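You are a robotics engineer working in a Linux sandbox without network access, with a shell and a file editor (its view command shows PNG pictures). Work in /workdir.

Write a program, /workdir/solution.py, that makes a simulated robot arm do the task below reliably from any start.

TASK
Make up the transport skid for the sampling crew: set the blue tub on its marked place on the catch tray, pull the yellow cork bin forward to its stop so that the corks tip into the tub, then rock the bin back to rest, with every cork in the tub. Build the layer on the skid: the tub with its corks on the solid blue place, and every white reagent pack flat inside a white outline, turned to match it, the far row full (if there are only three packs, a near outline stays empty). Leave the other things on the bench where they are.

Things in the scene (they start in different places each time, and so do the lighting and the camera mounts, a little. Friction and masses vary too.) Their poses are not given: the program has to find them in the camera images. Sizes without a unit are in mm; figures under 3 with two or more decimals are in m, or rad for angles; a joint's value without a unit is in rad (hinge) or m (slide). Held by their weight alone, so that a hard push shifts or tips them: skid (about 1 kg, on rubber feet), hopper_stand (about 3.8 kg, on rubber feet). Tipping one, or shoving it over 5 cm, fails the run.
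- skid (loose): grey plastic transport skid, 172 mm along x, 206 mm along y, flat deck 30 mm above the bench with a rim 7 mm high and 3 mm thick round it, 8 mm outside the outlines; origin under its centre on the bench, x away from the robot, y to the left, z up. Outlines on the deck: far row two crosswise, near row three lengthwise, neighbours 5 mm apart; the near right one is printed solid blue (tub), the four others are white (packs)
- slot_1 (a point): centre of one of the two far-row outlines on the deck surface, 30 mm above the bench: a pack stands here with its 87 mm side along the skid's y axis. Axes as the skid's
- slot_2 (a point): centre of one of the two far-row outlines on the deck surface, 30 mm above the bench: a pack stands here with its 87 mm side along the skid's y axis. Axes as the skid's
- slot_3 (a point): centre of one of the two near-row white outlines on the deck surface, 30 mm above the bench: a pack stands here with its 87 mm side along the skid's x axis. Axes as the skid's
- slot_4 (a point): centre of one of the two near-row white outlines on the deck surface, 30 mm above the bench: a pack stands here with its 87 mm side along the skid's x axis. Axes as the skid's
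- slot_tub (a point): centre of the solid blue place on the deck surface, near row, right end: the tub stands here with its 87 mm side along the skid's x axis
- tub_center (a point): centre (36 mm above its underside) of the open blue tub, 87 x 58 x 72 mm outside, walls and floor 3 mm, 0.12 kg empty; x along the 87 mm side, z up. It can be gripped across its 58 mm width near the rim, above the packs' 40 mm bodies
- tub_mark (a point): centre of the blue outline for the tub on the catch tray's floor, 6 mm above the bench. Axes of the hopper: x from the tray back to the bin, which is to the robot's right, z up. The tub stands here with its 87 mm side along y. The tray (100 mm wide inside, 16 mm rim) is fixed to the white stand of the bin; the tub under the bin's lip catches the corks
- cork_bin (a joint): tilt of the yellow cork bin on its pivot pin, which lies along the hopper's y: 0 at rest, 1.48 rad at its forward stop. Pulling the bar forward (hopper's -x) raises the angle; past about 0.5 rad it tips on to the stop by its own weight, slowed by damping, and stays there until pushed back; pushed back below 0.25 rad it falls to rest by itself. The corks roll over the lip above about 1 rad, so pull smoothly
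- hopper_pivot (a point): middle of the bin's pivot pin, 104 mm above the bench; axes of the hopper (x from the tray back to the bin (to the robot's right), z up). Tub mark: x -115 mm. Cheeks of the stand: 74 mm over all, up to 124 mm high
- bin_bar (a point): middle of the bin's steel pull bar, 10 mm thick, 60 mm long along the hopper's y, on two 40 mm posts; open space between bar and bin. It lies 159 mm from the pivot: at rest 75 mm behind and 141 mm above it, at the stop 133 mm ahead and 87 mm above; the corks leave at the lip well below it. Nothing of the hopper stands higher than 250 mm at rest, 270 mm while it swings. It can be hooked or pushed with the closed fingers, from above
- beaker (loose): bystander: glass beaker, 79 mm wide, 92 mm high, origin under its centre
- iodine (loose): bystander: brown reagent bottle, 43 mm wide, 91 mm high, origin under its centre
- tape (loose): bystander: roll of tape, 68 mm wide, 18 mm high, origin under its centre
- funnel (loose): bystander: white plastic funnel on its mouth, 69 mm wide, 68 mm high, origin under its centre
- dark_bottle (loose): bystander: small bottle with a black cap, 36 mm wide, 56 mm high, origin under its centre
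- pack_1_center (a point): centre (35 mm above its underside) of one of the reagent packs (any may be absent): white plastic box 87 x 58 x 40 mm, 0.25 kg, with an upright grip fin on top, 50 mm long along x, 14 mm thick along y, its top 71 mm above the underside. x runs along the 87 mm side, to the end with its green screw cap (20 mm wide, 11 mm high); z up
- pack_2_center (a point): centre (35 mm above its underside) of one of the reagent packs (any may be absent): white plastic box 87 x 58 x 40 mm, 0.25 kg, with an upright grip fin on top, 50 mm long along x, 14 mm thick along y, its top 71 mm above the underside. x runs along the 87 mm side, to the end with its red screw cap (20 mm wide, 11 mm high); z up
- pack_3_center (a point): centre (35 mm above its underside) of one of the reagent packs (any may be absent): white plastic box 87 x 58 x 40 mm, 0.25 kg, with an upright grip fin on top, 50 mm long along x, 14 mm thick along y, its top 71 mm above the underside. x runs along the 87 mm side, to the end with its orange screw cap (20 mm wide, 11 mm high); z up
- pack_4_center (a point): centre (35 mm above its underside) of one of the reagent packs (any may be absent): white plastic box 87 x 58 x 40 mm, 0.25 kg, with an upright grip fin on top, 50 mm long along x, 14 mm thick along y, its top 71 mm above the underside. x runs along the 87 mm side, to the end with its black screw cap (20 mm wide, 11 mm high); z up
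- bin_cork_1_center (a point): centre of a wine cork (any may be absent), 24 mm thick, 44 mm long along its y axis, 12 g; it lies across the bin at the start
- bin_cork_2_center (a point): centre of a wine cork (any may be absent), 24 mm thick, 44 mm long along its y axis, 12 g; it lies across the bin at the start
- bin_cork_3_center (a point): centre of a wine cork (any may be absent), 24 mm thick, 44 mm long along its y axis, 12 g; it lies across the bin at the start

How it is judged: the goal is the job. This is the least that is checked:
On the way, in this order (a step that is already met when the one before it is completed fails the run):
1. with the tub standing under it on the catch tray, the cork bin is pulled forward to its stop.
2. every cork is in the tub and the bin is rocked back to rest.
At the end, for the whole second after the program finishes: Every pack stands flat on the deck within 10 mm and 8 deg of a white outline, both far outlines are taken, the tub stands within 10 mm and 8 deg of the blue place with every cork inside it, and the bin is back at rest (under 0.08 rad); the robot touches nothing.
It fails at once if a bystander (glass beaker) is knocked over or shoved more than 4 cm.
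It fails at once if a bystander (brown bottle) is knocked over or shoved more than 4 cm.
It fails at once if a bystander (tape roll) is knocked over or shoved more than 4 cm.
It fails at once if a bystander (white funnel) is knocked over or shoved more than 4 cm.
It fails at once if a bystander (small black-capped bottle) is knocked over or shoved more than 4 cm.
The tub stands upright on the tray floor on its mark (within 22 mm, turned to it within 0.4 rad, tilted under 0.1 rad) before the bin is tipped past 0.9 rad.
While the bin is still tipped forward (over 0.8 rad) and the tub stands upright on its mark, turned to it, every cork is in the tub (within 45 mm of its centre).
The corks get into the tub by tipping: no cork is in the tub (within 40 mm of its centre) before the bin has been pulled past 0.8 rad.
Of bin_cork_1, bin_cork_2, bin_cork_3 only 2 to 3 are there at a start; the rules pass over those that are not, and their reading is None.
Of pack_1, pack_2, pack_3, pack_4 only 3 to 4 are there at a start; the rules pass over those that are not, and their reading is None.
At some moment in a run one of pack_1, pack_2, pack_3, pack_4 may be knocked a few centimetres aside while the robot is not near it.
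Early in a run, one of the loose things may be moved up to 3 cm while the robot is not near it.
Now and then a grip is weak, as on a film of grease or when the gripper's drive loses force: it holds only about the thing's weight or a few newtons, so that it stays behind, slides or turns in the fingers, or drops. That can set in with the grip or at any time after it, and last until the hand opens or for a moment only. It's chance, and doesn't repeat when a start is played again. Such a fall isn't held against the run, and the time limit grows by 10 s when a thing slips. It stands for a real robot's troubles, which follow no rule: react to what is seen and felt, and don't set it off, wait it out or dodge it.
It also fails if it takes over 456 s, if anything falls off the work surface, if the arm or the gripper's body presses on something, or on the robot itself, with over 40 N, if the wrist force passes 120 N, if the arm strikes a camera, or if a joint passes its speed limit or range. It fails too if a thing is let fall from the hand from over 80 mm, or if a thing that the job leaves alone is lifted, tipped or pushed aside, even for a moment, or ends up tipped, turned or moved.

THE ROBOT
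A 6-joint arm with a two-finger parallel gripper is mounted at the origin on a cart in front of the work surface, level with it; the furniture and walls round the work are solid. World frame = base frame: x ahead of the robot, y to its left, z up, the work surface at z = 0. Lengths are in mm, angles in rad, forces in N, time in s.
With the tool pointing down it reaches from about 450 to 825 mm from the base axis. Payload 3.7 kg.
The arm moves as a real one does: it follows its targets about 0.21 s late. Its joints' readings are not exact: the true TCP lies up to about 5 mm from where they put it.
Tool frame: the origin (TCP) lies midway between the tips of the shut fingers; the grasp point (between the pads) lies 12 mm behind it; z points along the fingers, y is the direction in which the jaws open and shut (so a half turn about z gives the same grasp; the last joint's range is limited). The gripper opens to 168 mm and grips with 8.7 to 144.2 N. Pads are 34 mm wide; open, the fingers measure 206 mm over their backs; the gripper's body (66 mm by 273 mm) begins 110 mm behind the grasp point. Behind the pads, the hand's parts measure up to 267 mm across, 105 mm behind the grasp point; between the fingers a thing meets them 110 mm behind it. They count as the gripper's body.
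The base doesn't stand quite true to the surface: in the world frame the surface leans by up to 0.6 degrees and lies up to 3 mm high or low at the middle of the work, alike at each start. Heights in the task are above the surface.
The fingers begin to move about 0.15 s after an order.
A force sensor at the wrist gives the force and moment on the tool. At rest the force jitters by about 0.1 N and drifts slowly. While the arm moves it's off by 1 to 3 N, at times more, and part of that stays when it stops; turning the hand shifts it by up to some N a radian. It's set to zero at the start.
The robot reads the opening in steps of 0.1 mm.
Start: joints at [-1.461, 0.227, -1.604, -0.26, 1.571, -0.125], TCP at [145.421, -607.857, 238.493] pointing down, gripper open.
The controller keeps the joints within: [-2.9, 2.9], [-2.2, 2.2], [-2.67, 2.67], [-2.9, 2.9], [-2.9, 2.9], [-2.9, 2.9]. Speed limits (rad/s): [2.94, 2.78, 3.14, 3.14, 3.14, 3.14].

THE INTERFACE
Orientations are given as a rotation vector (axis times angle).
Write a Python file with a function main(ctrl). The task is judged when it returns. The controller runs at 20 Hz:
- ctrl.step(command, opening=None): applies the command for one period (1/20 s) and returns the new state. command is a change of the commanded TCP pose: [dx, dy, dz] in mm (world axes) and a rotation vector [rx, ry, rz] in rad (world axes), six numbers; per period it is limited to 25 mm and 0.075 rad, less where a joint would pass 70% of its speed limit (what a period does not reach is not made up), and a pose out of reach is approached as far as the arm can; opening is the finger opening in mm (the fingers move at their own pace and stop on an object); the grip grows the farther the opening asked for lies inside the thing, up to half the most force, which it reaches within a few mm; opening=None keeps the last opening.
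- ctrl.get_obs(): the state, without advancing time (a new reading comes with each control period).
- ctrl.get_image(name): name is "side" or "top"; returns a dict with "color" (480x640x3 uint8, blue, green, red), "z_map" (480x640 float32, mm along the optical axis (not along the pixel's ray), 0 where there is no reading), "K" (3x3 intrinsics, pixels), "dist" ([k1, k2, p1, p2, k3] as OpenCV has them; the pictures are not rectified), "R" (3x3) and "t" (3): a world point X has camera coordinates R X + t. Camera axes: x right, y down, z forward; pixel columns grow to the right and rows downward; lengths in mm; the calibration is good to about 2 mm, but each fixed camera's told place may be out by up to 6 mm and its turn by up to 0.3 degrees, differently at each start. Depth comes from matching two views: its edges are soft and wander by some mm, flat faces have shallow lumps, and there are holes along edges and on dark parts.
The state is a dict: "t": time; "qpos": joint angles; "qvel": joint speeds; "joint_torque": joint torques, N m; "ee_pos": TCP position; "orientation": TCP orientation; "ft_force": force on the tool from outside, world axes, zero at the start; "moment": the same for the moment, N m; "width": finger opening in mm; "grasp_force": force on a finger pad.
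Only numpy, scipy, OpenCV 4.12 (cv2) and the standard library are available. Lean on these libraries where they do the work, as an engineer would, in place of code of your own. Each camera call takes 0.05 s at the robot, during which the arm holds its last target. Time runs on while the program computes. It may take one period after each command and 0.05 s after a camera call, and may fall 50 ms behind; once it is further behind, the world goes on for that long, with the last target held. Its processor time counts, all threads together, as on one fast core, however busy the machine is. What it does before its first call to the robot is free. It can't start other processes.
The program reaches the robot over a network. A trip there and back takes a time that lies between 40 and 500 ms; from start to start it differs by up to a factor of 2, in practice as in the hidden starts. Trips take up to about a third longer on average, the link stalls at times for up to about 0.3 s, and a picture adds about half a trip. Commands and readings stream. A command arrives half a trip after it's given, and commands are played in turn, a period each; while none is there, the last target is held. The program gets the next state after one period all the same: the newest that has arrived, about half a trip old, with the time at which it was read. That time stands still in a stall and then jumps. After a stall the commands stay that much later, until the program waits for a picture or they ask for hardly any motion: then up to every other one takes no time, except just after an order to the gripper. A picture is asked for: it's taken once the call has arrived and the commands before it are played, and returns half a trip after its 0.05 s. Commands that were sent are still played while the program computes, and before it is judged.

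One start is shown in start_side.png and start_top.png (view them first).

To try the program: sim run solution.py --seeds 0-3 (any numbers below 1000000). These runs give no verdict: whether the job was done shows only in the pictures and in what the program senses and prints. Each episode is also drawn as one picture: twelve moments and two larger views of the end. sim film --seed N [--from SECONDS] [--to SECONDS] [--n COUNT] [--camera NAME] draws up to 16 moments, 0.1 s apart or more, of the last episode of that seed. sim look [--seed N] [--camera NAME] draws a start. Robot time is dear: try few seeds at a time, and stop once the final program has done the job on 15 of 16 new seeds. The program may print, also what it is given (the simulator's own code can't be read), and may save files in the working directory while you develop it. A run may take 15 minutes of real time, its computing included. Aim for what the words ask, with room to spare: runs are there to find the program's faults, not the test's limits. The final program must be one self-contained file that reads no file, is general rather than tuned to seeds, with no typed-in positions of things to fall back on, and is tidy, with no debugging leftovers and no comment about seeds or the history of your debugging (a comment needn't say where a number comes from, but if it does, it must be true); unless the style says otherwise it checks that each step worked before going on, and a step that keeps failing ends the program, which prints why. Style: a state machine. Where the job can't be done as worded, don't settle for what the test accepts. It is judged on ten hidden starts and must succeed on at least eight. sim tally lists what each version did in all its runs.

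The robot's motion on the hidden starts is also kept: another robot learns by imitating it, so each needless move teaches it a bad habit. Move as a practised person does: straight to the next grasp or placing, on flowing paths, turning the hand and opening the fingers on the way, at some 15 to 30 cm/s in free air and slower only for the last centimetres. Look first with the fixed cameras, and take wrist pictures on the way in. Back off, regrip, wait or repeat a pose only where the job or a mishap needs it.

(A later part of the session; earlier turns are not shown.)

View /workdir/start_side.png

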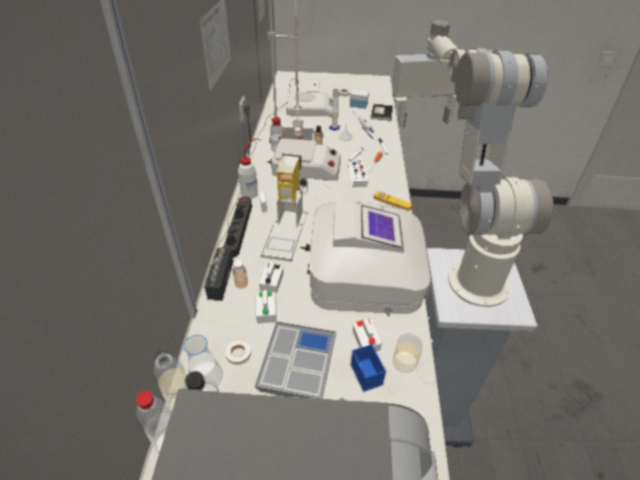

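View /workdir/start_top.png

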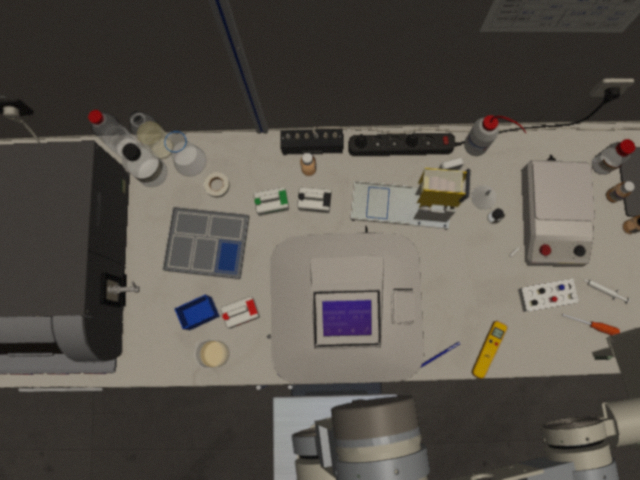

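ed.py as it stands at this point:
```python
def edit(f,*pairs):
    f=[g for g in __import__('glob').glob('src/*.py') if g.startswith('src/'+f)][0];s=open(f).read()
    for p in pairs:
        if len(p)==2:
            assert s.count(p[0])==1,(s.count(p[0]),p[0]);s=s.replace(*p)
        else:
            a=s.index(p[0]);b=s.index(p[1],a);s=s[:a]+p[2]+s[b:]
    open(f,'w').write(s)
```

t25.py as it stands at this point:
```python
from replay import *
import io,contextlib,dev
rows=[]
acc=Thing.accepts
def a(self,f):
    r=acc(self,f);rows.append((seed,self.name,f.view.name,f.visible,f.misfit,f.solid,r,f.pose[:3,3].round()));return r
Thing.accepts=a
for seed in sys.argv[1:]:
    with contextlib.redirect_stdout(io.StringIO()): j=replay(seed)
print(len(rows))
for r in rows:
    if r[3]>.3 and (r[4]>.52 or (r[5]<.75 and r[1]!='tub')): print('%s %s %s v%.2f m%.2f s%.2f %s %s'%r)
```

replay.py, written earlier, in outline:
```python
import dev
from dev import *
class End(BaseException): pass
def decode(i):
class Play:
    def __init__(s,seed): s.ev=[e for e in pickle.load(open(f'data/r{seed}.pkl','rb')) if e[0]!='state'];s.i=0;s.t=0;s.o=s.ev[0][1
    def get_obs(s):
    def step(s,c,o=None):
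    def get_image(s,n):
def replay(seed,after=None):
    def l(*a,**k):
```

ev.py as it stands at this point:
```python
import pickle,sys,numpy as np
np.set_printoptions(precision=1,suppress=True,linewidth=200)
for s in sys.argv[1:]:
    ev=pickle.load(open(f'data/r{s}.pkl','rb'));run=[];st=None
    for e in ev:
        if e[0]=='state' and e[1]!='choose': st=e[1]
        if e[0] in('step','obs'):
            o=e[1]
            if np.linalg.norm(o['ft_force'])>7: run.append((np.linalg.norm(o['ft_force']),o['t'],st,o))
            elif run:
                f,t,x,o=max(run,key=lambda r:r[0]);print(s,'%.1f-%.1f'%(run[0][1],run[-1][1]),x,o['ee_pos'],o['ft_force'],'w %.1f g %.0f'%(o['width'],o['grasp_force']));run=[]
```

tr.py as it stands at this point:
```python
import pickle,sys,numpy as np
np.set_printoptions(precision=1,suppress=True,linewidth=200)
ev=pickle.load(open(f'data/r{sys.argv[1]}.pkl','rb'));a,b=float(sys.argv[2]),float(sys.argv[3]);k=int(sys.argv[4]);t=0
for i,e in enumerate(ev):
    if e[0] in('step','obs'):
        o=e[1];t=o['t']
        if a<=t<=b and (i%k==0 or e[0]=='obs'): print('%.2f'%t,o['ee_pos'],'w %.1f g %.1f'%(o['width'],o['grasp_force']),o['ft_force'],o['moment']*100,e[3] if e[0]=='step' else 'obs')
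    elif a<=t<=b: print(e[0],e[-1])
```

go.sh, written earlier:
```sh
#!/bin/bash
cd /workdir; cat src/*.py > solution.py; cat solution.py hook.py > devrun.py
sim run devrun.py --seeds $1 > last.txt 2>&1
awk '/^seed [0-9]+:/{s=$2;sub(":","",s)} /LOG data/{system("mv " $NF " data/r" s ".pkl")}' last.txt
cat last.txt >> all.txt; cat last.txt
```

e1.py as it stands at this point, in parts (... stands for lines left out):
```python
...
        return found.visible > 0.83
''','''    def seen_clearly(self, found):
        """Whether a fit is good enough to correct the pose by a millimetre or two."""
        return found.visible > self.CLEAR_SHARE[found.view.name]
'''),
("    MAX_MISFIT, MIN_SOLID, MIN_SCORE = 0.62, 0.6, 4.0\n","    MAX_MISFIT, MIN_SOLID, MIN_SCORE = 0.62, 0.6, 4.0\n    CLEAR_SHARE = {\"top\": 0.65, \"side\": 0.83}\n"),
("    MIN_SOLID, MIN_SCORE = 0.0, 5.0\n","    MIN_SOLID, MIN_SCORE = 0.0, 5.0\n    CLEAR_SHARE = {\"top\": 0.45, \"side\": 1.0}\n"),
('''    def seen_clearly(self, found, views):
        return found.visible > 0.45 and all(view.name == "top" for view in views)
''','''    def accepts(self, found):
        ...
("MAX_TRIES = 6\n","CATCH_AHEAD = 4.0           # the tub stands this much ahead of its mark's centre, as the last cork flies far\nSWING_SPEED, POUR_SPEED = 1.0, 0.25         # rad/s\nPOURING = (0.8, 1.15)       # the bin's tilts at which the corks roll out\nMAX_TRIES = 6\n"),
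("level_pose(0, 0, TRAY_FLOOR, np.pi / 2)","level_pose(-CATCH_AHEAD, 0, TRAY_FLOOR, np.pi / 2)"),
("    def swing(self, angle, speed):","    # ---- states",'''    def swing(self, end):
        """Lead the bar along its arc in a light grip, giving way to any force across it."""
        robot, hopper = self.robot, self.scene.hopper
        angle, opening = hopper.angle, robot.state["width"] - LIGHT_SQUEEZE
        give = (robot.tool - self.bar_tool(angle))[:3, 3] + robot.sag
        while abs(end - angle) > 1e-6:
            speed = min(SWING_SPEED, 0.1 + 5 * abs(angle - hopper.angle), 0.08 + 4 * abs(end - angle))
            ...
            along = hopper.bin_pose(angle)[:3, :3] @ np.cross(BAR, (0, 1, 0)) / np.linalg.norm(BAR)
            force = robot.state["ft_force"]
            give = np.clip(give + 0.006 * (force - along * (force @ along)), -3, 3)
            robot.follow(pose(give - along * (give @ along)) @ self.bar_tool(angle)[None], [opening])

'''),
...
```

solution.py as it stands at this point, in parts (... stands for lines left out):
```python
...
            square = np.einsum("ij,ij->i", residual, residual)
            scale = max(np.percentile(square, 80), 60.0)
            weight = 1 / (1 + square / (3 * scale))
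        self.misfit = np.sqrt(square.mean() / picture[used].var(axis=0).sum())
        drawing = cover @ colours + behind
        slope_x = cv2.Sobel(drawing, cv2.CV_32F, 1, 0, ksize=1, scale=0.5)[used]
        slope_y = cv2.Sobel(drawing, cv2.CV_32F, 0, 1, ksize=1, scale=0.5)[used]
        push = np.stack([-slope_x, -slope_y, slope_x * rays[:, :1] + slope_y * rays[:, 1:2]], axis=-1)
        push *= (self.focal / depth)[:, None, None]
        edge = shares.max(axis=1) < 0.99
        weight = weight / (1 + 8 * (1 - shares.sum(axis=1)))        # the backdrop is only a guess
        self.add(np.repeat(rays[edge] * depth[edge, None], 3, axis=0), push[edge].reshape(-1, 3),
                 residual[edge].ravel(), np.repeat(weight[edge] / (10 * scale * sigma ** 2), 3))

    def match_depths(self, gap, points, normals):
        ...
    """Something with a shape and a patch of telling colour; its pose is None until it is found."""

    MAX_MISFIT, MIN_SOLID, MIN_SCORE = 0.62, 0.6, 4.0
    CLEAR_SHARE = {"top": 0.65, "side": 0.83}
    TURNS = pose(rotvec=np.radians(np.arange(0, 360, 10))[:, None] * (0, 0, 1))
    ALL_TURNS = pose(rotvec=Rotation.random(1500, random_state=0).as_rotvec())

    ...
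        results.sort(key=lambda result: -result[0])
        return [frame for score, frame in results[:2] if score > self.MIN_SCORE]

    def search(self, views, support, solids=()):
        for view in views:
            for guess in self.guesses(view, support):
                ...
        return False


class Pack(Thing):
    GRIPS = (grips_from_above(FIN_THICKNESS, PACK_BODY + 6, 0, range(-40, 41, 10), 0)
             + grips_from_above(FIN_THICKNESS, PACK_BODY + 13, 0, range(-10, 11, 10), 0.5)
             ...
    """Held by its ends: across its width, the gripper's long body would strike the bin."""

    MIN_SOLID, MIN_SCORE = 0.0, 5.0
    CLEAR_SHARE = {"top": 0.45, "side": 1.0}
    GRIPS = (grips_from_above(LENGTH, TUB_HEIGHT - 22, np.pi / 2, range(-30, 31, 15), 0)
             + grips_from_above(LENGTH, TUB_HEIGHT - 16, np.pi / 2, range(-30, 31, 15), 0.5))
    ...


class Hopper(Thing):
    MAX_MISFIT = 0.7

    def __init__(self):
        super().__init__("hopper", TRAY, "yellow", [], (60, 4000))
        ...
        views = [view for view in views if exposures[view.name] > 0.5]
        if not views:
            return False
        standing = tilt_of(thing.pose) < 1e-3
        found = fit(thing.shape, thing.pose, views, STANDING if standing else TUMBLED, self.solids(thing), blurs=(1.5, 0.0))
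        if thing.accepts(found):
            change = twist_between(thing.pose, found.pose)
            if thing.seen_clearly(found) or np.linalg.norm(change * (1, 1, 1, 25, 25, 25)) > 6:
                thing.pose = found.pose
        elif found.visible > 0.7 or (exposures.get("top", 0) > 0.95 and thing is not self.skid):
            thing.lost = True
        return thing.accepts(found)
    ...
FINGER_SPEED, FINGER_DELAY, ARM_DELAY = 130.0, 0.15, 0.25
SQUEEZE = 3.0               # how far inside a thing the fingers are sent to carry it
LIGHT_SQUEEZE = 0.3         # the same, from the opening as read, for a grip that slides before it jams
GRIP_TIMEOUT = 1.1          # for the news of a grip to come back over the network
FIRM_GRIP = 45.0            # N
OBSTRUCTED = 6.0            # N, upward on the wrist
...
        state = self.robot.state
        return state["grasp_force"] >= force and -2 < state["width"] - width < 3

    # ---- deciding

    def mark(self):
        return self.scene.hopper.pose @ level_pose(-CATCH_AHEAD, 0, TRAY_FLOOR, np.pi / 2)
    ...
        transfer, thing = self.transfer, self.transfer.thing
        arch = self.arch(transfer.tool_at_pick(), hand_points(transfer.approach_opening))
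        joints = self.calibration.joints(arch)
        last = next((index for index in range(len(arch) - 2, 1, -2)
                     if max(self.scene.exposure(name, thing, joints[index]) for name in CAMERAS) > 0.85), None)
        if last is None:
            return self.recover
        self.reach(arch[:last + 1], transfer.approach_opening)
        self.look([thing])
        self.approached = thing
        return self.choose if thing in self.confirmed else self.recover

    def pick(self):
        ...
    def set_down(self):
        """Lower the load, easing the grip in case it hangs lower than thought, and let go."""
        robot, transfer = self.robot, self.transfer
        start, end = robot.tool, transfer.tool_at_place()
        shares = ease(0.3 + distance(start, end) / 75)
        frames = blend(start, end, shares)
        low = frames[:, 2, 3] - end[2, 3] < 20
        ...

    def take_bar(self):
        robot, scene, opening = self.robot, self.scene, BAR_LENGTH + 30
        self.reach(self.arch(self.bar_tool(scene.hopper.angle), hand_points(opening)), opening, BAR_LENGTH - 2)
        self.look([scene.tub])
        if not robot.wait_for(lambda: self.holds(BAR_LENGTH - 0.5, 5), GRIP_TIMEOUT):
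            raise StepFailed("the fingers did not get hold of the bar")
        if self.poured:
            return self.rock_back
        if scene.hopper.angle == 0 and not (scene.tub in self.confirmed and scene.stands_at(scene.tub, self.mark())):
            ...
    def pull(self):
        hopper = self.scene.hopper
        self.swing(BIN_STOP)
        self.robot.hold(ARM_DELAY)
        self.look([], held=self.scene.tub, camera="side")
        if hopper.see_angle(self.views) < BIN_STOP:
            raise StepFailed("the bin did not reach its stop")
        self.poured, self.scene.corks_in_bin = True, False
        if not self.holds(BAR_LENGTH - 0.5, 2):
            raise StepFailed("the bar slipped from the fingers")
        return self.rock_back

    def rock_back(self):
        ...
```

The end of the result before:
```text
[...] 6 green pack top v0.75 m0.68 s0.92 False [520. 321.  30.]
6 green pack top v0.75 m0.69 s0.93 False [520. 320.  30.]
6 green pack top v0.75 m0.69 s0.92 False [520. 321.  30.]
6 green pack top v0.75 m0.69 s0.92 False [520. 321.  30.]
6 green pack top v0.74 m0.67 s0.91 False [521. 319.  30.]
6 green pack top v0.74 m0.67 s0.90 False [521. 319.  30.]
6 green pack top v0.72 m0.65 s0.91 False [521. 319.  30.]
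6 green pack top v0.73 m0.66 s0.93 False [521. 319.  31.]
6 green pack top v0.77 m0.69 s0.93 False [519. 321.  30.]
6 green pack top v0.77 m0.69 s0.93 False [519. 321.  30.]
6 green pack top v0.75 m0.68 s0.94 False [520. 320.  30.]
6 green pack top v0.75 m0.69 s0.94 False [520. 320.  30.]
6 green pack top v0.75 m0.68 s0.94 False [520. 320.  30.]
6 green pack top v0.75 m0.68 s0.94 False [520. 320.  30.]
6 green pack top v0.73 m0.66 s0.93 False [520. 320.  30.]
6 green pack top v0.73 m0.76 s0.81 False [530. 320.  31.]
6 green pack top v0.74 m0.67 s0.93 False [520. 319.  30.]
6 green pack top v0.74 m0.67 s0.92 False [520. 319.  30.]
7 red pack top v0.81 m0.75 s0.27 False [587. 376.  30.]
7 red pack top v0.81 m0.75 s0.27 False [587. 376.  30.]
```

```bash
cd /workdir && cat > e1.py <<'E'
from ed import edit
edit('c',
("        self.misfit = np.sqrt(square.mean() / picture[used].var(axis=0).sum())\n",
 "        trust = 1 / (1 + 8 * (1 - shares.sum(axis=1)))      # the backdrop is only a guess\n        self.misfit = np.sqrt(np.average(square, weights=trust ** 2) / picture[used].var(axis=0).sum())\n"),
("        weight = weight / (1 + 8 * (1 - shares.sum(axis=1)))        # the backdrop is only a guess\n",""),
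("np.repeat(weight[edge] /","np.repeat((weight * trust)[edge] /"))
E
python3 e1.py; cat >> t25.py <<'E'
from collections import defaultdict
d=defaultdict(list)
for r in rows:
    if r[6]: d[r[1].split()[-1],r[2]].append(r[4])
for k,v in d.items(): print(k,len(v),np.percentile(v,[5,50,95,100]))
E
python3 t25.py 0 1 2 3 4 5 6 7 | uniq
```

```text
871
1 black pack top v1.00 m0.83 s0.00 False [ 525. -330.   -0.]
6 green pack top v1.00 m0.93 s0.28 False [366. 344.  -0.]
6 red pack top v0.82 m0.25 s0.74 True [595. 270.  30.]
7 red pack top v0.81 m0.84 s0.27 False [587. 376.  30.]
7 green pack top v0.61 m0.54 s0.81 True [366. 349.  -0.]
('skid', 'top') 60 [0.16 0.21 0.3  0.34]
('hopper', 'top') 78 [0.2  0.26 0.31 0.31]
('tub', 'top') 106 [0.13 0.16 0.42 0.45]
('pack', 'top') 290 [0.18 0.21 0.3  0.54]
('skid', 'side') 56 [0.15 0.19 0.21 0.26]
('hopper', 'side') 8 [0.15 0.21 0.3  0.3 ]
('pack', 'side') 219 [0.24 0.27 0.34 0.4 ]
('tub', 'side') 30 [0.14 0.2  0.44 0.45]
```

```bash
cd /workdir && cat > t26.py <<'E'
from replay import *
import io,contextlib
rng=np.random.default_rng(0);rows=[];res=[]
for seed in sys.argv[1:]:
    def after(j,t):
        sc=j.scene
        for th in sc.packs+[sc.tub]:
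            if th not in j.confirmed: continue
            true=th.pose.copy();v=j.views[:1]
            if sc.exposure(v[0].name,th,v[0].q)<.6: continue
            for k in range(3):
                a=rng.uniform(0,6.3);r=rng.uniform(6,35)
                th.pose=nudge(true,np.array([r*np.cos(a),r*np.sin(a),0,0,0,rng.normal()*.2]))
                f=fit(th.shape,th.pose,v,STANDING,sc.solids(th),blurs=(1.5,0.))
                err=lambda p:distance(p,true)+40*abs(wrap(yaw_of(p)-yaw_of(true),np.pi))
                rows.append((th is sc.tub,v[0].name=='top',err(f.pose),f.visible,f.misfit,f.solid,th.accepts(f)))
                ok=sc.update(th,v);res.append((th is sc.tub,v[0].name=='top',ok,err(th.pose),th.lost))
                th.pose,th.lost=true,False
    with contextlib.redirect_stdout(io.StringIO()): j=replay(seed,after)
R=np.array(rows,float);S=np.array(res,float);np.save('data/R.npy',R)
for tub in(0,1):
  for top in(1,0):
    r=R[(R[:,0]==tub)&(R[:,1]==top)&(R[:,6]>0)];s=S[(S[:,0]==tub)&(S[:,1]==top)]
    print('tub' if tub else 'pack','top' if top else 'side',len(s),'good misfit',np.percentile(r[r[:,2]<4,4],[50,90,99]),'\n bad (err,vis,misfit,solid)\n',r[r[:,2]>7][:,2:6],'\n update ok',s[:,2].mean(),'wrong',np.sum((s[:,2]>0)&(s[:,3]>7)))
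E
python3 t26.py 4 5 6 7
```

```text
pack top 225 good misfit [0.2  0.25 0.39] 
 bad (err,vis,misfit,solid)
 [[20.75  0.9   0.55  0.64]
 [18.19  0.91  0.51  0.67]
 [13.75  0.79  0.56  0.79]
 [17.74  0.9   0.6   0.63]
 [22.12  0.47  0.61  0.71]
 [ 7.28  0.77  0.59  0.88]
 [ 9.72  0.65  0.58  0.74]
 [13.06  0.81  0.53  0.61]
 [23.02  0.42  0.47  0.64]
 [15.8   0.96  0.57  0.81]
 [17.32  0.97  0.6   0.68]] 
 update ok 0.9555555555555556 wrong 10
pack side 282 good misfit [0.27 0.34 0.46] 
 bad (err,vis,misfit,solid)
 [[23.28  0.92  0.58  0.65]
 [25.71  0.92  0.58  0.61]
 [46.56  0.61  0.48  0.64]] 
 update ok 0.9290780141843972 wrong 3
tub top 96 good misfit [0.26 0.4  0.45] 
 bad (err,vis,misfit,solid)
 [[43.47  0.67  0.53  0.96]
 [15.7   0.76  0.24  1.  ]
 [12.45  0.78  0.35  0.98]
 [22.68  0.77  0.32  0.98]
 [18.4   0.49  0.53  1.  ]
 [18.56  0.5   0.54  1.  ]
 [18.48  0.49  0.53  1.  ]
 [13.78  0.76  0.29  0.97]
 [ 9.87  0.73  0.35  1.  ]
 [15.5   0.75  0.23  0.99]
 [18.03  0.55  0.55  0.22]
 [ 9.54  0.67  0.45  0.66]
 [10.13  0.7   0.49  0.56]
 [12.56  0.65  0.6   0.86]
 [19.62  0.68  0.4   0.85]
 [ 7.61  0.83  0.61  0.87]
 [55.36  0.88  0.6   0.98]
 [16.82  0.8   0.38  0.97]
 [16.85  0.54  0.58  1.  ]
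 [ 9.63  0.65  0.48  0.56]
 [ 9.73  0.65  0.48  0.56]] 
 update ok 0.8854166666666666 wrong 21
tub side 33 good misfit [0.28 0.44 0.47] 
 bad (err,vis,misfit,solid)
 [[ 7.9   0.41  0.2   1.  ]
 [67.52  0.65  0.44  0.46]
 [ 7.15  0.4   0.21  1.  ]
 [12.74  1.    0.46  0.73]
 [ 9.48  1.    0.53  0.99]
 [67.37  0.84  0.44  0.36]] 
 update ok 1.0 wrong 7
```

```bash
cd /workdir && cat > e1.py <<'E'
from ed import edit
edit('d',
("    def search(self, views, support, solids=()):","class Pack(",'''    def sightings(self, views, support, solids):
        for view in views:
            for guess in self.guesses(view, support):
                found = fit(self.shape, guess, views, STANDING if support else TUMBLED, solids)
                if self.accepts(found):
                    yield found

    def search(self, views, support, solids=()):
        found = next(self.sightings(views, support, solids), None)
        if found:
            self.pose, self.lost = found.pose, False
        return found is not None


'''),
("MIN_SCORE = 0.62, 0.6, 4.0","MIN_SCORE = 0.47, 0.6, 4.0"),
("    MIN_SOLID, MIN_SCORE = 0.0, 5.0\n","    MAX_MISFIT, MIN_SOLID, MIN_SCORE = 0.58, 0.0, 5.0       # corks may cover its floor\n"),
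("    MAX_MISFIT = 0.7\n","    MAX_MISFIT = 0.6\n"))
edit('e',
("        standing = tilt_of(thing.pose) < 1e-3\n","        elif found.visible > 0.7",'''        standing, solids = tilt_of(thing.pose) < 1e-3, self.solids(thing)
        found = fit(thing.shape, thing.pose, views, STANDING if standing else TUMBLED, solids, blurs=(1.5, 0.0))
        if thing.accepts(found):
            moved = np.linalg.norm(twist_between(thing.pose, found.pose) * (1, 1, 1, 25, 25, 25)) > 6
            fits = [found]
            if thing not in (self.skid, self.hopper) and (moved or found.misfit > 0.8 * thing.MAX_MISFIT):
                fits += thing.sightings(views, self.support, solids)        # it may have caught on a wrong edge
            best = min(fits, key=lambda rival: rival.misfit + 0.03 * (rival is not found))
            if moved or best is not found or thing.seen_clearly(found):
                thing.pose = best.pose
'''))
E
python3 e1.py; python3 t26.py 4 5 6 7 | grep -v '^ *\[' ; for s in 4 5 6 7; do python3 replay.py $s | tail -2 | cut -c1-250; done
```

```text
pack top 225 good misfit [0.2  0.25 0.39] 
 bad (err,vis,misfit,solid)
 update ok 0.9555555555555556 wrong 0
pack side 282 good misfit [0.27 0.33 0.39] 
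 bad (err,vis,misfit,solid)
 update ok 0.925531914893617 wrong 0
tub top 96 good misfit [0.26 0.4  0.45] 
 bad (err,vis,misfit,solid)
 update ok 0.8854166666666666 wrong 5
tub side 33 good misfit [0.28 0.44 0.47] 
 bad (err,vis,misfit,solid)
 update ok 1.0 wrong 5
71.8 checking the layer ['top'] ski? 558.5 322.8 -8.8 | hop* 669.9 -124.9 -102.0 | tub* 518.8 265.6 170.5 | gre* 535.9 389.6 -8.1 | red* 610.8 359.4 81.2 | ora* 596.6 267.5 81.0 | bla* 527.8 327.0 172.5
The skid is made up.
85.8 checking the layer ['top'] ski? 557.5 332.3 -4.5 | hop* 664.2 -124.9 -103.7 | tub* 521.3 272.6 175.7 | gre* 525.0 397.7 -4.2 | red* 523.7 334.9 176.4 | ora* 603.1 373.0 85.5 | bla* 599.0 280.7 85.1
The skid is made up.
72.3 checking the layer ['top'] ski? 552.0 319.8 -2.9 | hop* 675.7 -115.6 -99.6 | tub* 517.7 258.0 176.7 | gre* 520.0 320.7 -2.0 | red* 595.1 270.1 86.8 | ora* 599.8 362.5 87.1 | bla* 522.9 383.9 178.0
The skid is made up.
73.9 checking the layer ['top'] ski? 552.7 334.1 -5.7 | hop* 649.9 -106.2 -93.8 | tub* 515.4 273.8 -5.6 | gre* 521.6 336.9 175.4 | red* 602.4 373.5 84.7 | bla* 593.7 280.6 84.3
The skid is made up.
```

```bash
cd /workdir && cat > e1.py <<'E'
from ed import edit
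edit('g',
('''        """Lead the bar along its arc in a light grip, giving way to any force across it."""
''','''        """Lead the bar along its arc, giving way to any force across it.

        The grip slackens for the last millimetres, so that the bin meets its stop by its own weight.
        """
'''),
('''        angle, opening = hopper.angle, robot.state["width"] - LIGHT_SQUEEZE
''','''        angle = hopper.angle
'''),
("            robot.follow(pose(give - along","            opening = BAR_LENGTH + 2 if abs(end - angle) < 0.04 else BAR_GRIP\n            robot.follow(pose(give - along"),
("opening, BAR_LENGTH - 2)","opening, BAR_GRIP)"),
("GRIP_TIMEOUT = 1.1 ","BAR_GRIP = BAR_LENGTH - 2\nGRIP_TIMEOUT = 1.1 "),
("""        self.robot.hold(ARM_DELAY)
        self.look([], held=self.scene.tub""","""        self.robot.hold(0.15)
        self.robot.hold(FINGER_DELAY + 0.1, BAR_GRIP)
        self.look([], held=self.scene.tub"""),
("""        if not self.holds(BAR_LENGTH - 0.5, 2):
            raise StepFailed("the bar slipped from the fingers")
""","""        self.check_bar()
"""),
("""        if not robot.wait_for(lambda: self.holds(BAR_LENGTH - 0.5, 5), GRIP_TIMEOUT):
            raise StepFailed("the fingers did not get hold of the bar")
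""","        self.check_bar()\n"),
("    # ---- deciding\n",'''    def check_bar(self):
        if not self.robot.wait_for(lambda: self.holds(BAR_LENGTH - 0.5, 5), GRIP_TIMEOUT):
            raise StepFailed("the fingers have no hold on the bar")

    # ---- deciding
'''),
("        start, end = robot.tool, transfer.tool_at_place()\n","        start, end = robot.tool, raised(transfer.tool_at_place(), 0.7)\n"),
("        last = next((index","        self.approached = thing\n",'''        stops = product(range(len(arch) - 2, 1, -2), thing.CLEAR_SHARE)
        last, camera = next(((index, name) for index, name in stops
                             if self.scene.exposure(name, thing, joints[index]) > 0.85), (None, None))
        if last is None:
            return self.recover
        self.reach(arch[:last + 1], transfer.approach_opening)
        self.look([thing], camera=camera)
'''))
edit('d',('{"top": 0.45, "side": 1.0}','{"top": 0.45}'),("self.CLEAR_SHARE[found.view.name]","self.CLEAR_SHARE.get(found.view.name, 1)"),
('{"top": 0.65, "side": 0.83}\n','{"top": 0.65, "side": 0.83}       # the cameras that can measure it, and how much of it they must see\n'))
E
python3 e1.py; ./go.sh 8-11
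```

```text
seed 8: ran (75.77 s, 2.27 s of it while the program computed)
  peaks (forces smoothed over 0.04 s; joint_speed as a share of its limit): {'wrist_N': 16.37, 'joint_speed': 0.43}
  printed:
    6.5 taking the red pack to the skid at [366.4 343.4  -0. ] yaw 80 tilt 0 grip w14 cost 0.0 open 74/28
    14.0 taking the tub to the tray at [359.7 234.4   0. ] yaw 72 tilt 0 grip w87 cost 0.5 open 111/101
    38.3 taking the green pack to the skid at [654.3  42.3  -0. ] yaw 88 tilt 0 grip w14 cost 1.2 open 74/28
    Trouble with taking the green pack to the skid: it slipped from the fingers.
    42.2 taking the green pack to the skid at [652.7  43.2  -0. ] yaw 87 tilt 0 grip w14 cost 1.2 open 74/28
    51.4 taking the orange pack to the skid at [686.5 210.3   0. ] yaw 101 tilt 0 grip w14 cost 0.0 open 74/28
    Trouble with taking the orange pack to the skid: it slipped from the fingers.
    55.1 taking the orange pack to the skid at [689. 206.   0.] yaw 105 tilt 0 grip w14 cost 0.0 open 74/28
    62.4 taking the tub to the skid at [ 673. -120.    6.] yaw -9 tilt 0 grip w87 cost 0.0 open 123/92
    The skid is made up.
       END green pack [ 46. -46.] [ 0.6 -3.3  0. ] -0.3 deg True
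       END red pack [46. 46.] [ 1.7 -3.3 -0. ] 0.0 deg True
       END orange pack [-31.5   0. ] [-0.  -0.9 -0. ] 1.0 deg True
       END tub [-31.5 -63. ] [0.3 0.2 0. ] -0.2 deg True
       peaks check_grip 8@18 carry 16@18 take_bar 14@27 pull 14@28 rock_back 16@34
    t=73.9 pictures tsstsstststtssttt LOG data/run_533378.pkl
seed 9: ran (75.03 s, 2.53 s of it while the program computed)
  peaks (forces smoothed over 0.04 s; joint_speed as a share of its limit): {'wrist_N': 14.5, 'joint_speed': 0.46}
  printed:
    3.8 taking the orange pack to the skid at [ 520.7 -322.1   -0. ] yaw 117 tilt 0 grip w50 cost 5.0 open 86/64
    15.4 taking the red pack to the skid at [374.5 247.2  -0. ] yaw 106 tilt 0 grip w14 cost 0.0 open 74/28
    21.6 taking the tub to the tray at [370.7 346.1  -0. ] yaw 114 tilt 0 grip w87 cost 0.5 open 123/101
    45.8 taking the black pack to the skid at [619.3  62.8  -0. ] yaw 97 tilt 0 grip w14 cost 1.2 open 74/28
    56.6 taking the green pack to the skid at [656.7 162.2  -0. ] yaw 66 tilt 0 grip w14 cost 0.0 open 74/19
    62.4 taking the tub to the skid at [ 655.4 -103.5    6. ] yaw 179 tilt 0 grip w87 cost 0.5 open 123/92
    The skid is made up.
       END green pack [-31.5   0. ] [-2.3 -0.2 -0. ] 0.7 deg True
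       END red pack [ 46. -46.] [-0.2 -1.5 -0. ] -0.3 deg True
       END orange pack [46. 46.] [-2.   1.2 -0. ] -0.0 deg True
       END black pack [-31.5  63. ] [-3.4  0.3 -0. ] 1.0 deg True
       END tub [-31.5 -63. ] [-0.5  0.1  0. ] -0.2 deg True
       peaks check_grip 7@6 carry 13@25 take_bar 14@31 pull 15@35 rock_back 16@41
    t=73.3 pictures tsttstststsststtt LOG data/run_530613.pkl
seed 10: ran (74.44 s, 2.07 s of it while the program computed)
  peaks (forces smoothed over 0.04 s; joint_speed as a share of its limit): {'wrist_N': 18.28, 'joint_speed': 0.44}
  printed:
    6.2 taking the red pack to the skid at [355.3 238.5  -0. ] yaw 92 tilt 0 grip w14 cost 0.0 open 74/28
    13.9 taking the tub to the tray at [369.1 347.4   0. ] yaw -113 tilt 0 grip w87 cost 0.0 open 123/101
    39.5 taking the red pack to the skid at [601.4 374.7  30. ] yaw 91 tilt 0 grip w14 cost 0.0 open 74/28
    45.7 taking the orange pack to the skid at [650.1  29.   -0. ] yaw 112 tilt 0 grip w14 cost 1.2 open 74/28
    54.5 taking the green pack to the skid at [658.3 168.2  -0. ] yaw 97 tilt 0 grip w14 cost 0.0 open 74/28
    61.0 taking the tub to the skid at [ 667.9 -125.5    6. ] yaw 170 tilt 0 grip w87 cost 0.0 open 123/92
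    The skid is made up.
       END green pack [-31.5   0. ] [-1.8 -1.  -0. ] 1.6 deg True
       END red pack [46. 46.] [-0.4 -1.5 -0. ] 0.3 deg True
       END orange pack [ 46. -46.] [ 0.1 -1.4  0. ] -0.4 deg True
       END tub [-31.5 -63. ] [-0.2 -0.4  0. ] 0.3 deg True
       peaks check_grip 12@18 carry 12@18 take_bar 7@27 pull 7@28 rock_back 19@34 shift 7@42
    t=72.7 pictures tsstsststsststtt LOG data/run_523727.pkl
seed 11: ran (76.11 s, 2.67 s of it while the program computed)
  peaks (forces smoothed over 0.04 s; joint_speed as a share of its limit): {'wrist_N': 25.79, 'joint_speed': 0.47}
  printed:
    7.1 taking the red pack to the skid at [681.7 163.3  -0. ] yaw 113 tilt 0 grip w14 cost 0.0 open 74/28
    13.0 taking the tub to the tray at [665.4  35.3   0. ] yaw 95 tilt 0 grip w87 cost 0.0 open 123/101
    Trouble with taking the tub to the tray: it slipped from the fingers.
    19.7 taking the tub to the tray at [665.9  17.8  -0. ] yaw 106 tilt 0 grip w87 cost 0.0 open 123/101
    43.4 taking the green pack to the skid at [366.1 238.4  -0. ] yaw 69 tilt 0 grip w14 cost 0.0 open 74/28
    52.3 taking the black pack to the skid at [400.1 355.8  -0. ] yaw 72 tilt 0 grip w14 cost 0.0 open 74/28
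    58.8 taking the tub to the skid at [ 663.7 -104.2    6. ] yaw 167 tilt 0 grip w87 cost 0.0 open 123/92
    Trouble with checking the layer: not all of it can be seen.
    The skid is made up.
       END green pack [ 46. -46.] [ 1.8 -2.6  0. ] -0.7 deg True
       END red pack [46. 46.] [ 1.3 -2.2 -0. ] -0.2 deg True
       END black pack [-31.5   0. ] [ 1.3 -0.6  0. ] 1.0 deg True
       END tub [-31.5 -63. ] [ 1.5  0.3 -0. ] -0.4 deg True
       peaks pick 27@59 check_grip 6@17 carry 8@23 pull 10@34 rock_back 21@38
    t=74.2 pictures tsstsststststttstt LOG data/run_538397.pkl
seed 8 drawn, picture: /workdir/pics/film_28_8.png
seed 9 drawn, picture: /workdir/pics/film_28_9.png
seed 10 drawn, picture: /workdir/pics/film_28_10.png
seed 11 drawn, picture: /workdir/pics/film_28_11.png
4 run
```

View /workdir/pics/film_28_9.png

```bash
cd /workdir && python3 ev.py 8 9 10 11; python3 replay.py 11 tub | cut -c1-230; python3 tr.py 11 16.5 20 3; python3 tr.py 8 40 42.3 2;python3 tr.py 8 53 55.2 2
```

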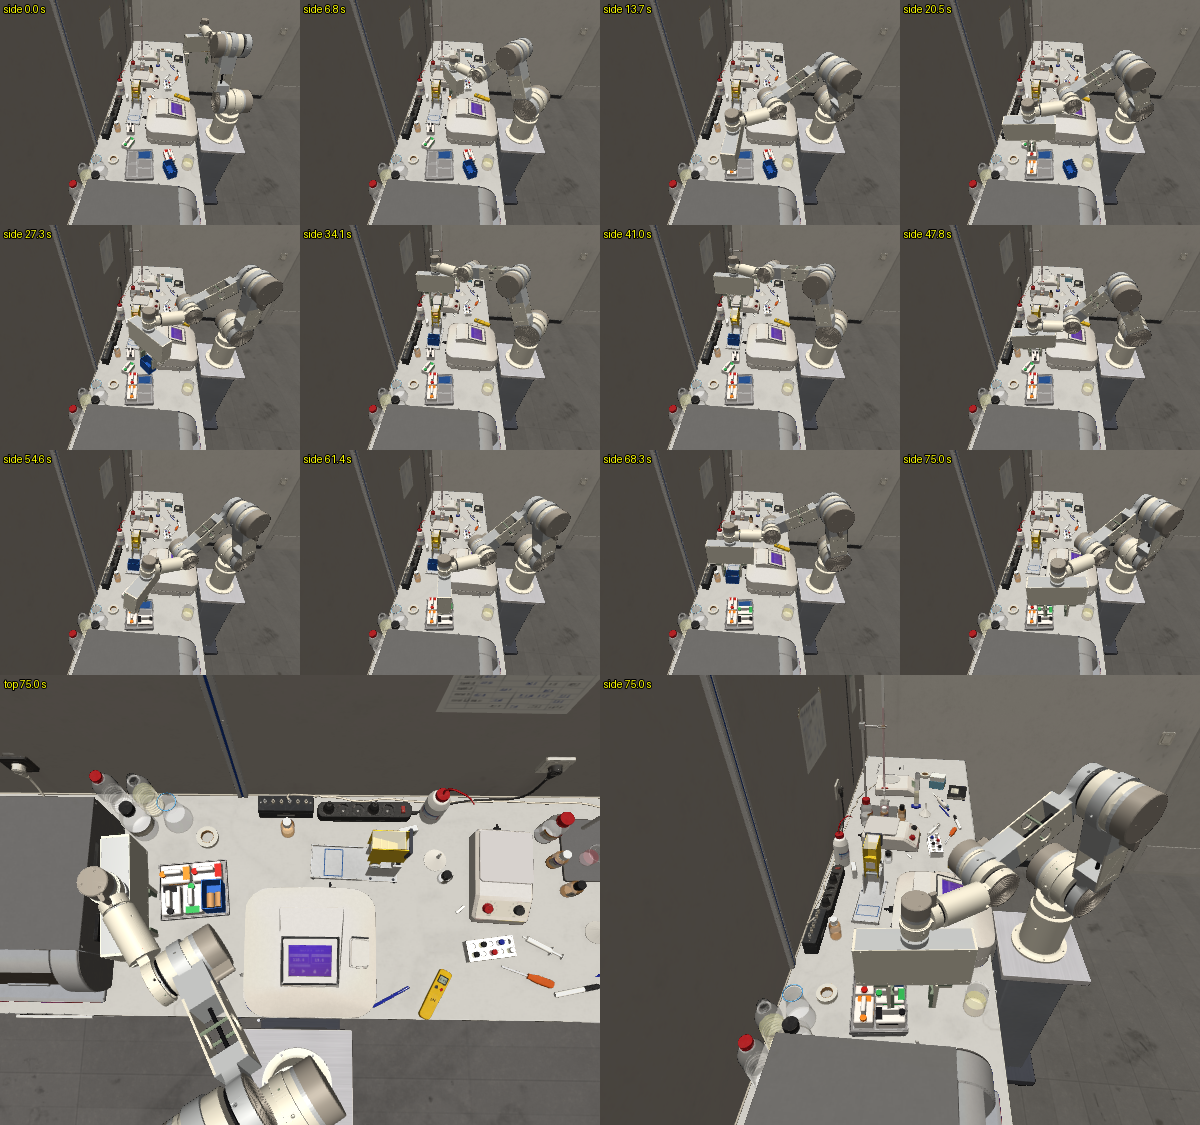

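```text
8 9.2-9.6 carry [367.5 343.7  47.6] [-5.3 -3.1 11.8] w 13.7 g 72
8 17.8-18.4 carry [361.  234.6  56.9] [-7.3 -1.4 14. ] w 86.7 g 72
8 23.7-23.7 take_bar [ 673.  -119.    64.5] [-3.3  2.1 10. ] w 86.9 g 21
8 27.2-27.8 pull [ 639.3 -318.3  235. ] [-8.4  5.9  9. ] w 68.9 g 36
8 28.5-28.5 pull [ 646.9 -268.8  252.1] [-6.4  1.2 -3.3] w 68.9 g 36
8 30.9-31.0 pull [ 671.8 -119.5  193. ] [6.6 2.1 3.3] w 69.1 g 48
8 32.3-34.3 rock_back [ 655.  -221.7  250.5] [ -2.8   3.8 -15.6] w 68.9 g 40
8 57.7-58.0 carry [689.8 205.1  46.3] [-3.1  0.6  6.9] w 13.7 g 72
9 25.4-25.9 carry [371.1 344.2  56.5] [-5.7 -4.9 11.2] w 86.7 g 72
9 31.0-31.0 take_bar [ 654.  -106.1   63.4] [-8.1  3.1 11.6] w 86.9 g 21
9 34.3-35.0 pull [ 646.2 -304.1  233.7] [-10.7   3.3  10.1] w 68.9 g 38
9 35.5-35.6 pull [ 647.  -263.7  249. ] [-4.4 -1.1 -5.9] w 68.9 g 38
9 37.3-37.3 pull [ 651.6 -144.   229. ] [ 7.3 -0.1  1.9] w 68.9 g 43
9 37.4-37.7 pull [ 652.1 -132.8  221.6] [ 7.3 -2.7 -1.2] w 69.1 g 44
9 39.7-41.5 rock_back [ 650.9 -172.1  240.1] [ -6.    0.7 -14.5] w 69.1 g 43
9 58.3-58.5 carry [656.3 160.3  46.3] [-4.1  0.2  6.2] w 13.7 g 72
9 66.5-66.8 carry [ 654.4 -105.1   61. ] [-5.1  1.7  7.3] w 86.9 g 72
10 9.2-9.3 carry [355.4 237.5  46.2] [-2.8 -1.9  7.7] w 13.7 g 72
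10 17.5-18.1 carry [370.  347.5  51. ] [-4.6 -3.3 10.3] w 86.7 g 72
10 32.4-34.2 rock_back [ 650.4 -217.4  249.5] [ -4.    0.5 -18.2] w 68.9 g 39
10 41.5-41.7 shift [602.4 374.2  77. ] [-2.6 -2.3  6.2] w 13.7 g 72
10 41.8-41.8 shift [602.4 374.2  76.9] [-2.7 -2.3  6.2] w 13.7 g 72
10 48.3-48.3 carry [651.3  28.2  56.6] [ 4.4 -0.5  5.6] w 13.7 g 72
10 65.2-65.3 carry [ 668.9 -126.6   56.2] [-2.8  1.   6.4] w 86.9 g 72
10 65.4-65.7 carry [ 668.9 -126.6   56.2] [-2.8  0.8  6.4] w 86.9 g 72
10 65.8-65.8 carry [ 668.9 -126.6   56.2] [-2.9  0.9  6.5] w 86.9 g 72
11 9.1-9.6 carry [683.3 161.2  47.3] [-4.4 -0.7  6.6] w 13.7 g 72
11 17.0-17.0 carry [666.4  33.   51.4] [-3.1 -0.   6.3] w 86.7 g 72
11 22.7-23.3 carry [667.3  15.6  50.8] [-3.8  0.4  7.4] w 86.9 g 72
11 32.2-32.3 pull [ 632.9 -242.5  254.3] [-8.1 -0.9 -1.2] w 68.8 g 35
11 34.3-34.4 pull [ 661.  -119.4  211.2] [-6.4  4.5  5.9] w 68.9 g 43
11 34.5-34.5 pull [ 662.4 -113.2  204.6] [-3.6  3.4  6. ] w 69.1 g 44
11 35.5-38.1 rock_back [ 639.4 -213.   252.2] [ -3.6   1.9 -21. ] w 68.9 g 39
11 45.3-45.7 carry [367.8 237.8  45.5] [-4.6 -1.3  5.8] w 13.7 g 72
11 59.1-59.3 pick [511.8 327.7  79.3] [-11.6 -10.5  21.7] w 13.9 g 24
7.1 taking the red pack to the skid ['side'] ski* 541.5 324.4 -9.8 | hop? 661.0 -106.8 -102.7 | tub? 663.6 34.9 95.3 | gre* 365.7 238.8 68.9 | red* 681.7 163.3 112.5 | bla* 362.8 348.2 72.9
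11.9 taking the red pack to the skid ['top'] ski? 541.5 324.4 -9.8 | hop* 662.8 -106.5 -102.8 | tub* 665.4 35.4 95.3 | gre? 365.7 238.8 68.9 | red? 594.6 361.9 80.2 | bla? 362.8 348.2 72.9
Trouble with taking the tub to the tray: it slipped from the fingers.
19.7 taking the tub to the tray ['side'] ski* 541.2 324.1 -9.8 | hop* 662.8 -106.5 -102.8 | tub* 665.9 17.7 -74.0 | gre* 365.7 238.9 69.0 | red* 595.5 360.6 81.4 | bla* 362.7 348.1 72.8
25.8 taking the tub to the tray ['side'] ski* 541.2 324.1 -9.8 | hop? 662.8 -106.5 -102.8 | tub? 663.7 -102.6 -12.8 | gre* 365.6 238.7 68.7 | red* 595.5 360.4 81.3 | bla* 398.9 356.2 72.8
30.8 tipping the bin ['top'] ski* 541.0 323.6 -9.8 | hop? 662.8 -106.5 -102.8 | tub* 663.4 -103.2 -12.8 | gre* 365.1 238.2 68.5 | red* 595.4 359.9 80.0 | bla* 398.4 354.9 72.7
35.5 tipping the bin ['side'] ski* 541.2 323.9 -9.8 | hop? 662.8 -106.5 -102.8 | tub? 663.4 -103.2 -12.8 | gre* 365.7 238.6 68.6 | red* 595.5 359.8 81.0 | bla* 399.1 355.9 72.5
38.8 tipping the bin ['top'] ski* 541.0 323.7 -9.8 | hop? 662.8 -106.5 -102.8 | tub* 663.1 -103.2 -13.0 | gre* 365.0 238.3 68.6 | red* 595.3 360.0 80.2 | bla* 398.4 355.1 72.7
43.4 taking the green pack to the skid ['side'] ski* 541.8 323.9 -9.8 | hop? 662.8 -106.5 -102.8 | tub* 663.1 -103.2 -13.0 | gre* 366.1 238.4 68.8 | red* 596.0 359.9 81.2 | bla* 399.7 356.1 72.5
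48.4 taking the green pack to the skid ['top'] ski? 541.8 323.9 -9.8 | hop? 662.8 -106.5 -102.8 | tub* 663.7 -103.9 -13.0 | gre? 579.1 269.8 80.2 | red? 596.0 359.9 81.2 | bla* 399.3 354.4 72.4
52.3 taking the black pack to the skid ['side'] ski* 541.8 323.9 -9.8 | hop? 662.8 -106.5 -102.8 | tub* 663.7 -103.9 -13.0 | gre* 579.1 269.8 80.2 | red* 596.6 359.6 81.1 | bla* 400.0 355.6 72.5
57.8 taking the black pack to the skid ['top'] ski? 541.8 323.9 -9.8 | hop? 662.8 -106.5 -102.8 | tub* 663.7 -104.2 -13.0 | gre? 579.1 269.8 80.2 | red? 596.6 359.6 81.1 | bla? 510.8 329.3 -9.8
67.1 taking the tub to the skid ['top'] ski? 541.8 323.9 -9.8 | hop* 663.2 -107.5 -102.9 | tub? 500.0 267.3 -9.8 | gre? 579.1 269.8 80.2 | red? 596.6 359.6 81.1 | bla? 510.8 329.3 -9.8
71.4 checking the layer ['top', 'side'] ski? 541.8 323.9 -9.8 | hop* 663.2 -107.5 -102.9 | tub! 500.0 267.3 -9.8 | gre* 580.6 268.0 79.9 | red* 596.0 359.1 80.0 | bla* 512.0 329.1 -9.1
Trouble with checking the layer: not all of it can be seen.
72.5 checking the layer ['top'] ski? 541.8 323.9 -9.8 | hop* 663.1 -107.5 -102.9 | tub* 501.5 267.2 -10.2 | gre* 580.6 267.9 79.5 | red* 595.9 359.0 80.0 | bla* 511.8 328.6 -8.8
74.2 checking the layer ['top'] ski? 541.8 323.9 -9.8 | hop* 663.2 -107.6 -102.9 | tub* 501.5 267.3 -10.3 | gre* 580.6 267.9 79.4 | red* 595.9 359.0 80.0 | bla* 511.9 328.5 -8.9
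The skid is made up.
16.57 [665.8  33.4  52.4] w 122.9 g 0.0 [ 0.3 -0.  -0.4] [1.5 0.2 0.7] 84.0
state check_grip
16.68 [666.1  33.2  51.7] w 119.6 g 0.0 [0.2 0.3 0.1] [ 1.  -0.2  0.4] 84.0
16.85 [666.4  33.   51.5] w 94.6 g 0.0 [0.3 0.2 0.3] [2.5 0.2 0.3] 84.0
16.97 [666.4  33.   51.4] w 86.7 g 72.0 [-2.6  0.   5.6] [17.  89.9  6.3] 84.0
state carry
17.08 [666.4  33.   51.4] w 86.7 g 72.0 [-3.2  0.1  6.2] [ 19.  103.1   4.6] 84.0
17.23 [666.4  33.   51.4] w 86.7 g 72.0 [-3.2  0.   6.1] [ 19.3 101.5   4.5] 84.0
17.39 [666.4  33.   51.4] w 86.7 g 72.0 [-3.   0.1  5.9] [ 19. 100.   4.] 84.0
17.53 [666.4  33.   51.4] w 86.7 g 72.0 [-3.1  0.2  6. ] [ 19.2 101.2   5.1] 84.0
17.67 [666.4  33.   51.4] w 86.7 g 72.0 [-3.1  0.1  6. ] [ 18.7 100.9   4.9] 84.0
17.84 [664.4  33.1  52.3] w 86.7 g 72.0 [-0.   0.  -2.4] [ 3.8  6.5 -0.2] 84.0
17.99 [665.2  33.1  61.4] w 86.7 g 72.0 [ 0.3 -0.  -1.3] [ 2.9 -2.6  0.1] 84.0
18.15 [666.1  32.5  74.7] w 86.7 g 72.0 [-0.4 -0.5 -0.7] [ 6.1  0.3 -1.3] 84.0
18.27 [666.6  30.2  83.5] w 87.0 g 11.0 [ 0.2  0.8 -0.5] [10.5 -0.7 -1. ] 84.0
18.43 [666.5  20.7  89.9] w 86.9 g 10.0 [-0.   0.2 -1.4] [11.5  1.2 -1.2] 84.0
18.60 [666.2   3.3  91.6] w 84.2 g 0.0 [-0.5  1.   0.1] [5.6 0.4 0.2] 84.0
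state recover
18.81 [665.6 -22.6  92.4] w 84.0 g 0.0 [ 0.6  0.  -0.2] [2.  1.4 0.8] 90.096
img side
19.66 [664.4 -81.2  94.3] w 90.1 g 0.0 [0.4 0.4 0.1] [2.5 1.5 0.4] obs
state choose
state pick
19.96 [664.3 -81.2  93.9] w 90.1 g 0.0 [0.2 0.3 0.1] [ 3.2  0.7 -0.1] 123.0
40.08 [655.1  41.2  56.2] w 18.4 g 0.0 [ 1.6  1.4 -0.1] [48.8 -1.8  0.2] 11.0
40.15 [655.2  41.2  56.1] w 13.7 g 72.1 [-0.4  1.1  3.8] [22.3 35.7 -2.3] 11.0
state carry
40.22 [655.2  41.2  56.2] w 13.7 g 72.1 [-0.8  1.2  4.7] [22.1 58.2 -6.8] 11.0
40.33 [655.1  41.2  56.1] w 13.9 g 22.7 [0.6 1.7 2.7] [47.7 11.7 -8.6] 11.0
40.41 [655.1  41.2  55.9] w 13.9 g 16.9 [1.5 1.7 1.4] [ 46.5 -18.2  -3.8] 11.0
40.50 [655.   41.2  55.7] w 13.9 g 16.8 [2.8 1.4 1.6] [ 45.4 -52.4   2.7] 11.0
40.62 [655.   41.2  55.7] w 13.9 g 16.8 [2.5 1.5 1.7] [ 44.  -47.1   1.7] 11.0
40.72 [655.   41.2  55.7] w 13.9 g 16.8 [2.6 1.5 1.7] [ 43.6 -47.4   1.8] 11.0
40.79 [654.9  41.2  55.7] w 13.9 g 16.8 [4.3 1.4 1.5] [ 42.7 -85.4  12.7] 11.0
40.92 [653.   41.3  56.6] w 13.9 g 16.8 [ 1.5  1.5 -3. ] [55.3 -8.5  0.5] 11.0
41.00 [652.7  41.5  60.8] w 13.9 g 16.8 [ 0.9  1.2 -3.1] [49.6  3.6 -1.8] 11.0
41.12 [653.4  43.8  71.7] w 13.4 g 16.7 [ 0.8  0.3 -1.9] [35.9  5.  -1.1] 11.0
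41.23 [652.9  49.7  81.8] w 11.4 g 0.0 [ 2.2  0.  -1.3] [33.6 -6.7  0.5] 11.0
41.28 [651.7  55.7  88. ] w 11.1 g 0.0 [ 0.9  0.3 -1.5] [33.2 -5.4  1.4] 11.0
state recover
41.45 [645.9  82.2 108.4] w 10.9 g 0.0 [1.7 2.4 0.3] [40.9 -1.6  0.3] 16.95
41.55 [641.7 102.9 122.4] w 10.9 g 0.0 [0.4 0.8 0.1] [43.8 -0.4  2.2] 16.95
img top
42.17 [625.5 169.2 152.1] w 16.9 g 0.0 [ 1.3  1.4 -0. ] [48.2  1.7  1. ] obs
state choose
state pick
53.02 [687.2 209.1  46.3] w 13.7 g 72.1 [-0.   1.1  2.1] [-16.6  37.3   3.3] 11.0
53.12 [687.3 209.1  46.3] w 13.7 g 72.1 [-1.   0.7  3.9] [-22.2  62.4   1.8] 11.0
53.21 [687.3 209.1  46.3] w 13.7 g 72.1 [-2.3  0.4  5.6] [-30.5 101.    2.8] 11.0
53.30 [687.3 209.1  46.3] w 13.7 g 72.1 [-2.7  0.4  6.2] [-33.3 111.7   3. ] 11.0
53.38 [687.3 209.1  46.3] w 13.7 g 72.1 [-2.6  0.3  6.3] [-33.  111.5   3.4] 11.0
53.51 [687.3 209.1  46.3] w 13.7 g 72.1 [-2.6  0.3  6.3] [-32.3 111.5   2.6] 11.0
53.60 [687.2 209.1  46.3] w 13.7 g 72.1 [1.7 1.4 1.8] [ -3.2 -21.3   1.5] 11.0
53.73 [685.3 208.7  47.2] w 13.7 g 72.1 [ 0.9  1.5 -4.1] [0.6 3.9 0.9] 11.0
53.80 [684.9 208.6  51.3] w 13.7 g 72.1 [ 1.3  0.6 -4.5] [0.4 3.  0.9] 11.0
53.92 [686.  208.8  64.8] w 13.9 g 54.0 [ 1.5  0.2 -2.5] [ 0.9 -4.8  0.3] 11.0
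54.02 [686.9 209.   80.6] w 14.0 g 16.0 [ 1.2  1.8 -2.3] [ 1.8 -1.7  0.9] 11.0
54.12 [687.5 209.1  97.7] w 13.3 g 0.0 [ 1.4  1.7 -1.6] [1.5 3.4 1.2] 11.0
54.22 [688.1 209.3 114.2] w 11.2 g 0.0 [2.5 1.9 0.9] [ 0.4 -1.7  1.3] 11.0
54.29 [687.8 209.5 124.6] w 11.1 g 0.0 [1.7 1.1 0.4] [-0.9 -4.3  1.9] 11.0
state recover
54.35 [686.7 210.  131.5] w 10.9 g 0.0 [1.4 0.2 0.6] [-2.9 -5.7  0.8] 17.096
54.46 [682.3 212.5 142.3] w 10.9 g 0.0 [ 2.1  2.1 -0.7] [-4.7 -2.3 -0. ] 17.096
54.56 [676.1 217.4 153.1] w 10.9 g 0.0 [ 0.9  0.5 -0.9] [-4.1 -8.7 -0.3] 17.096
img side
55.12 [649.8 235.6 169.7] w 17.1 g 0.0 [1.  1.7 0. ] [0.9 0.9 2. ] obs
state choose
state pick
```

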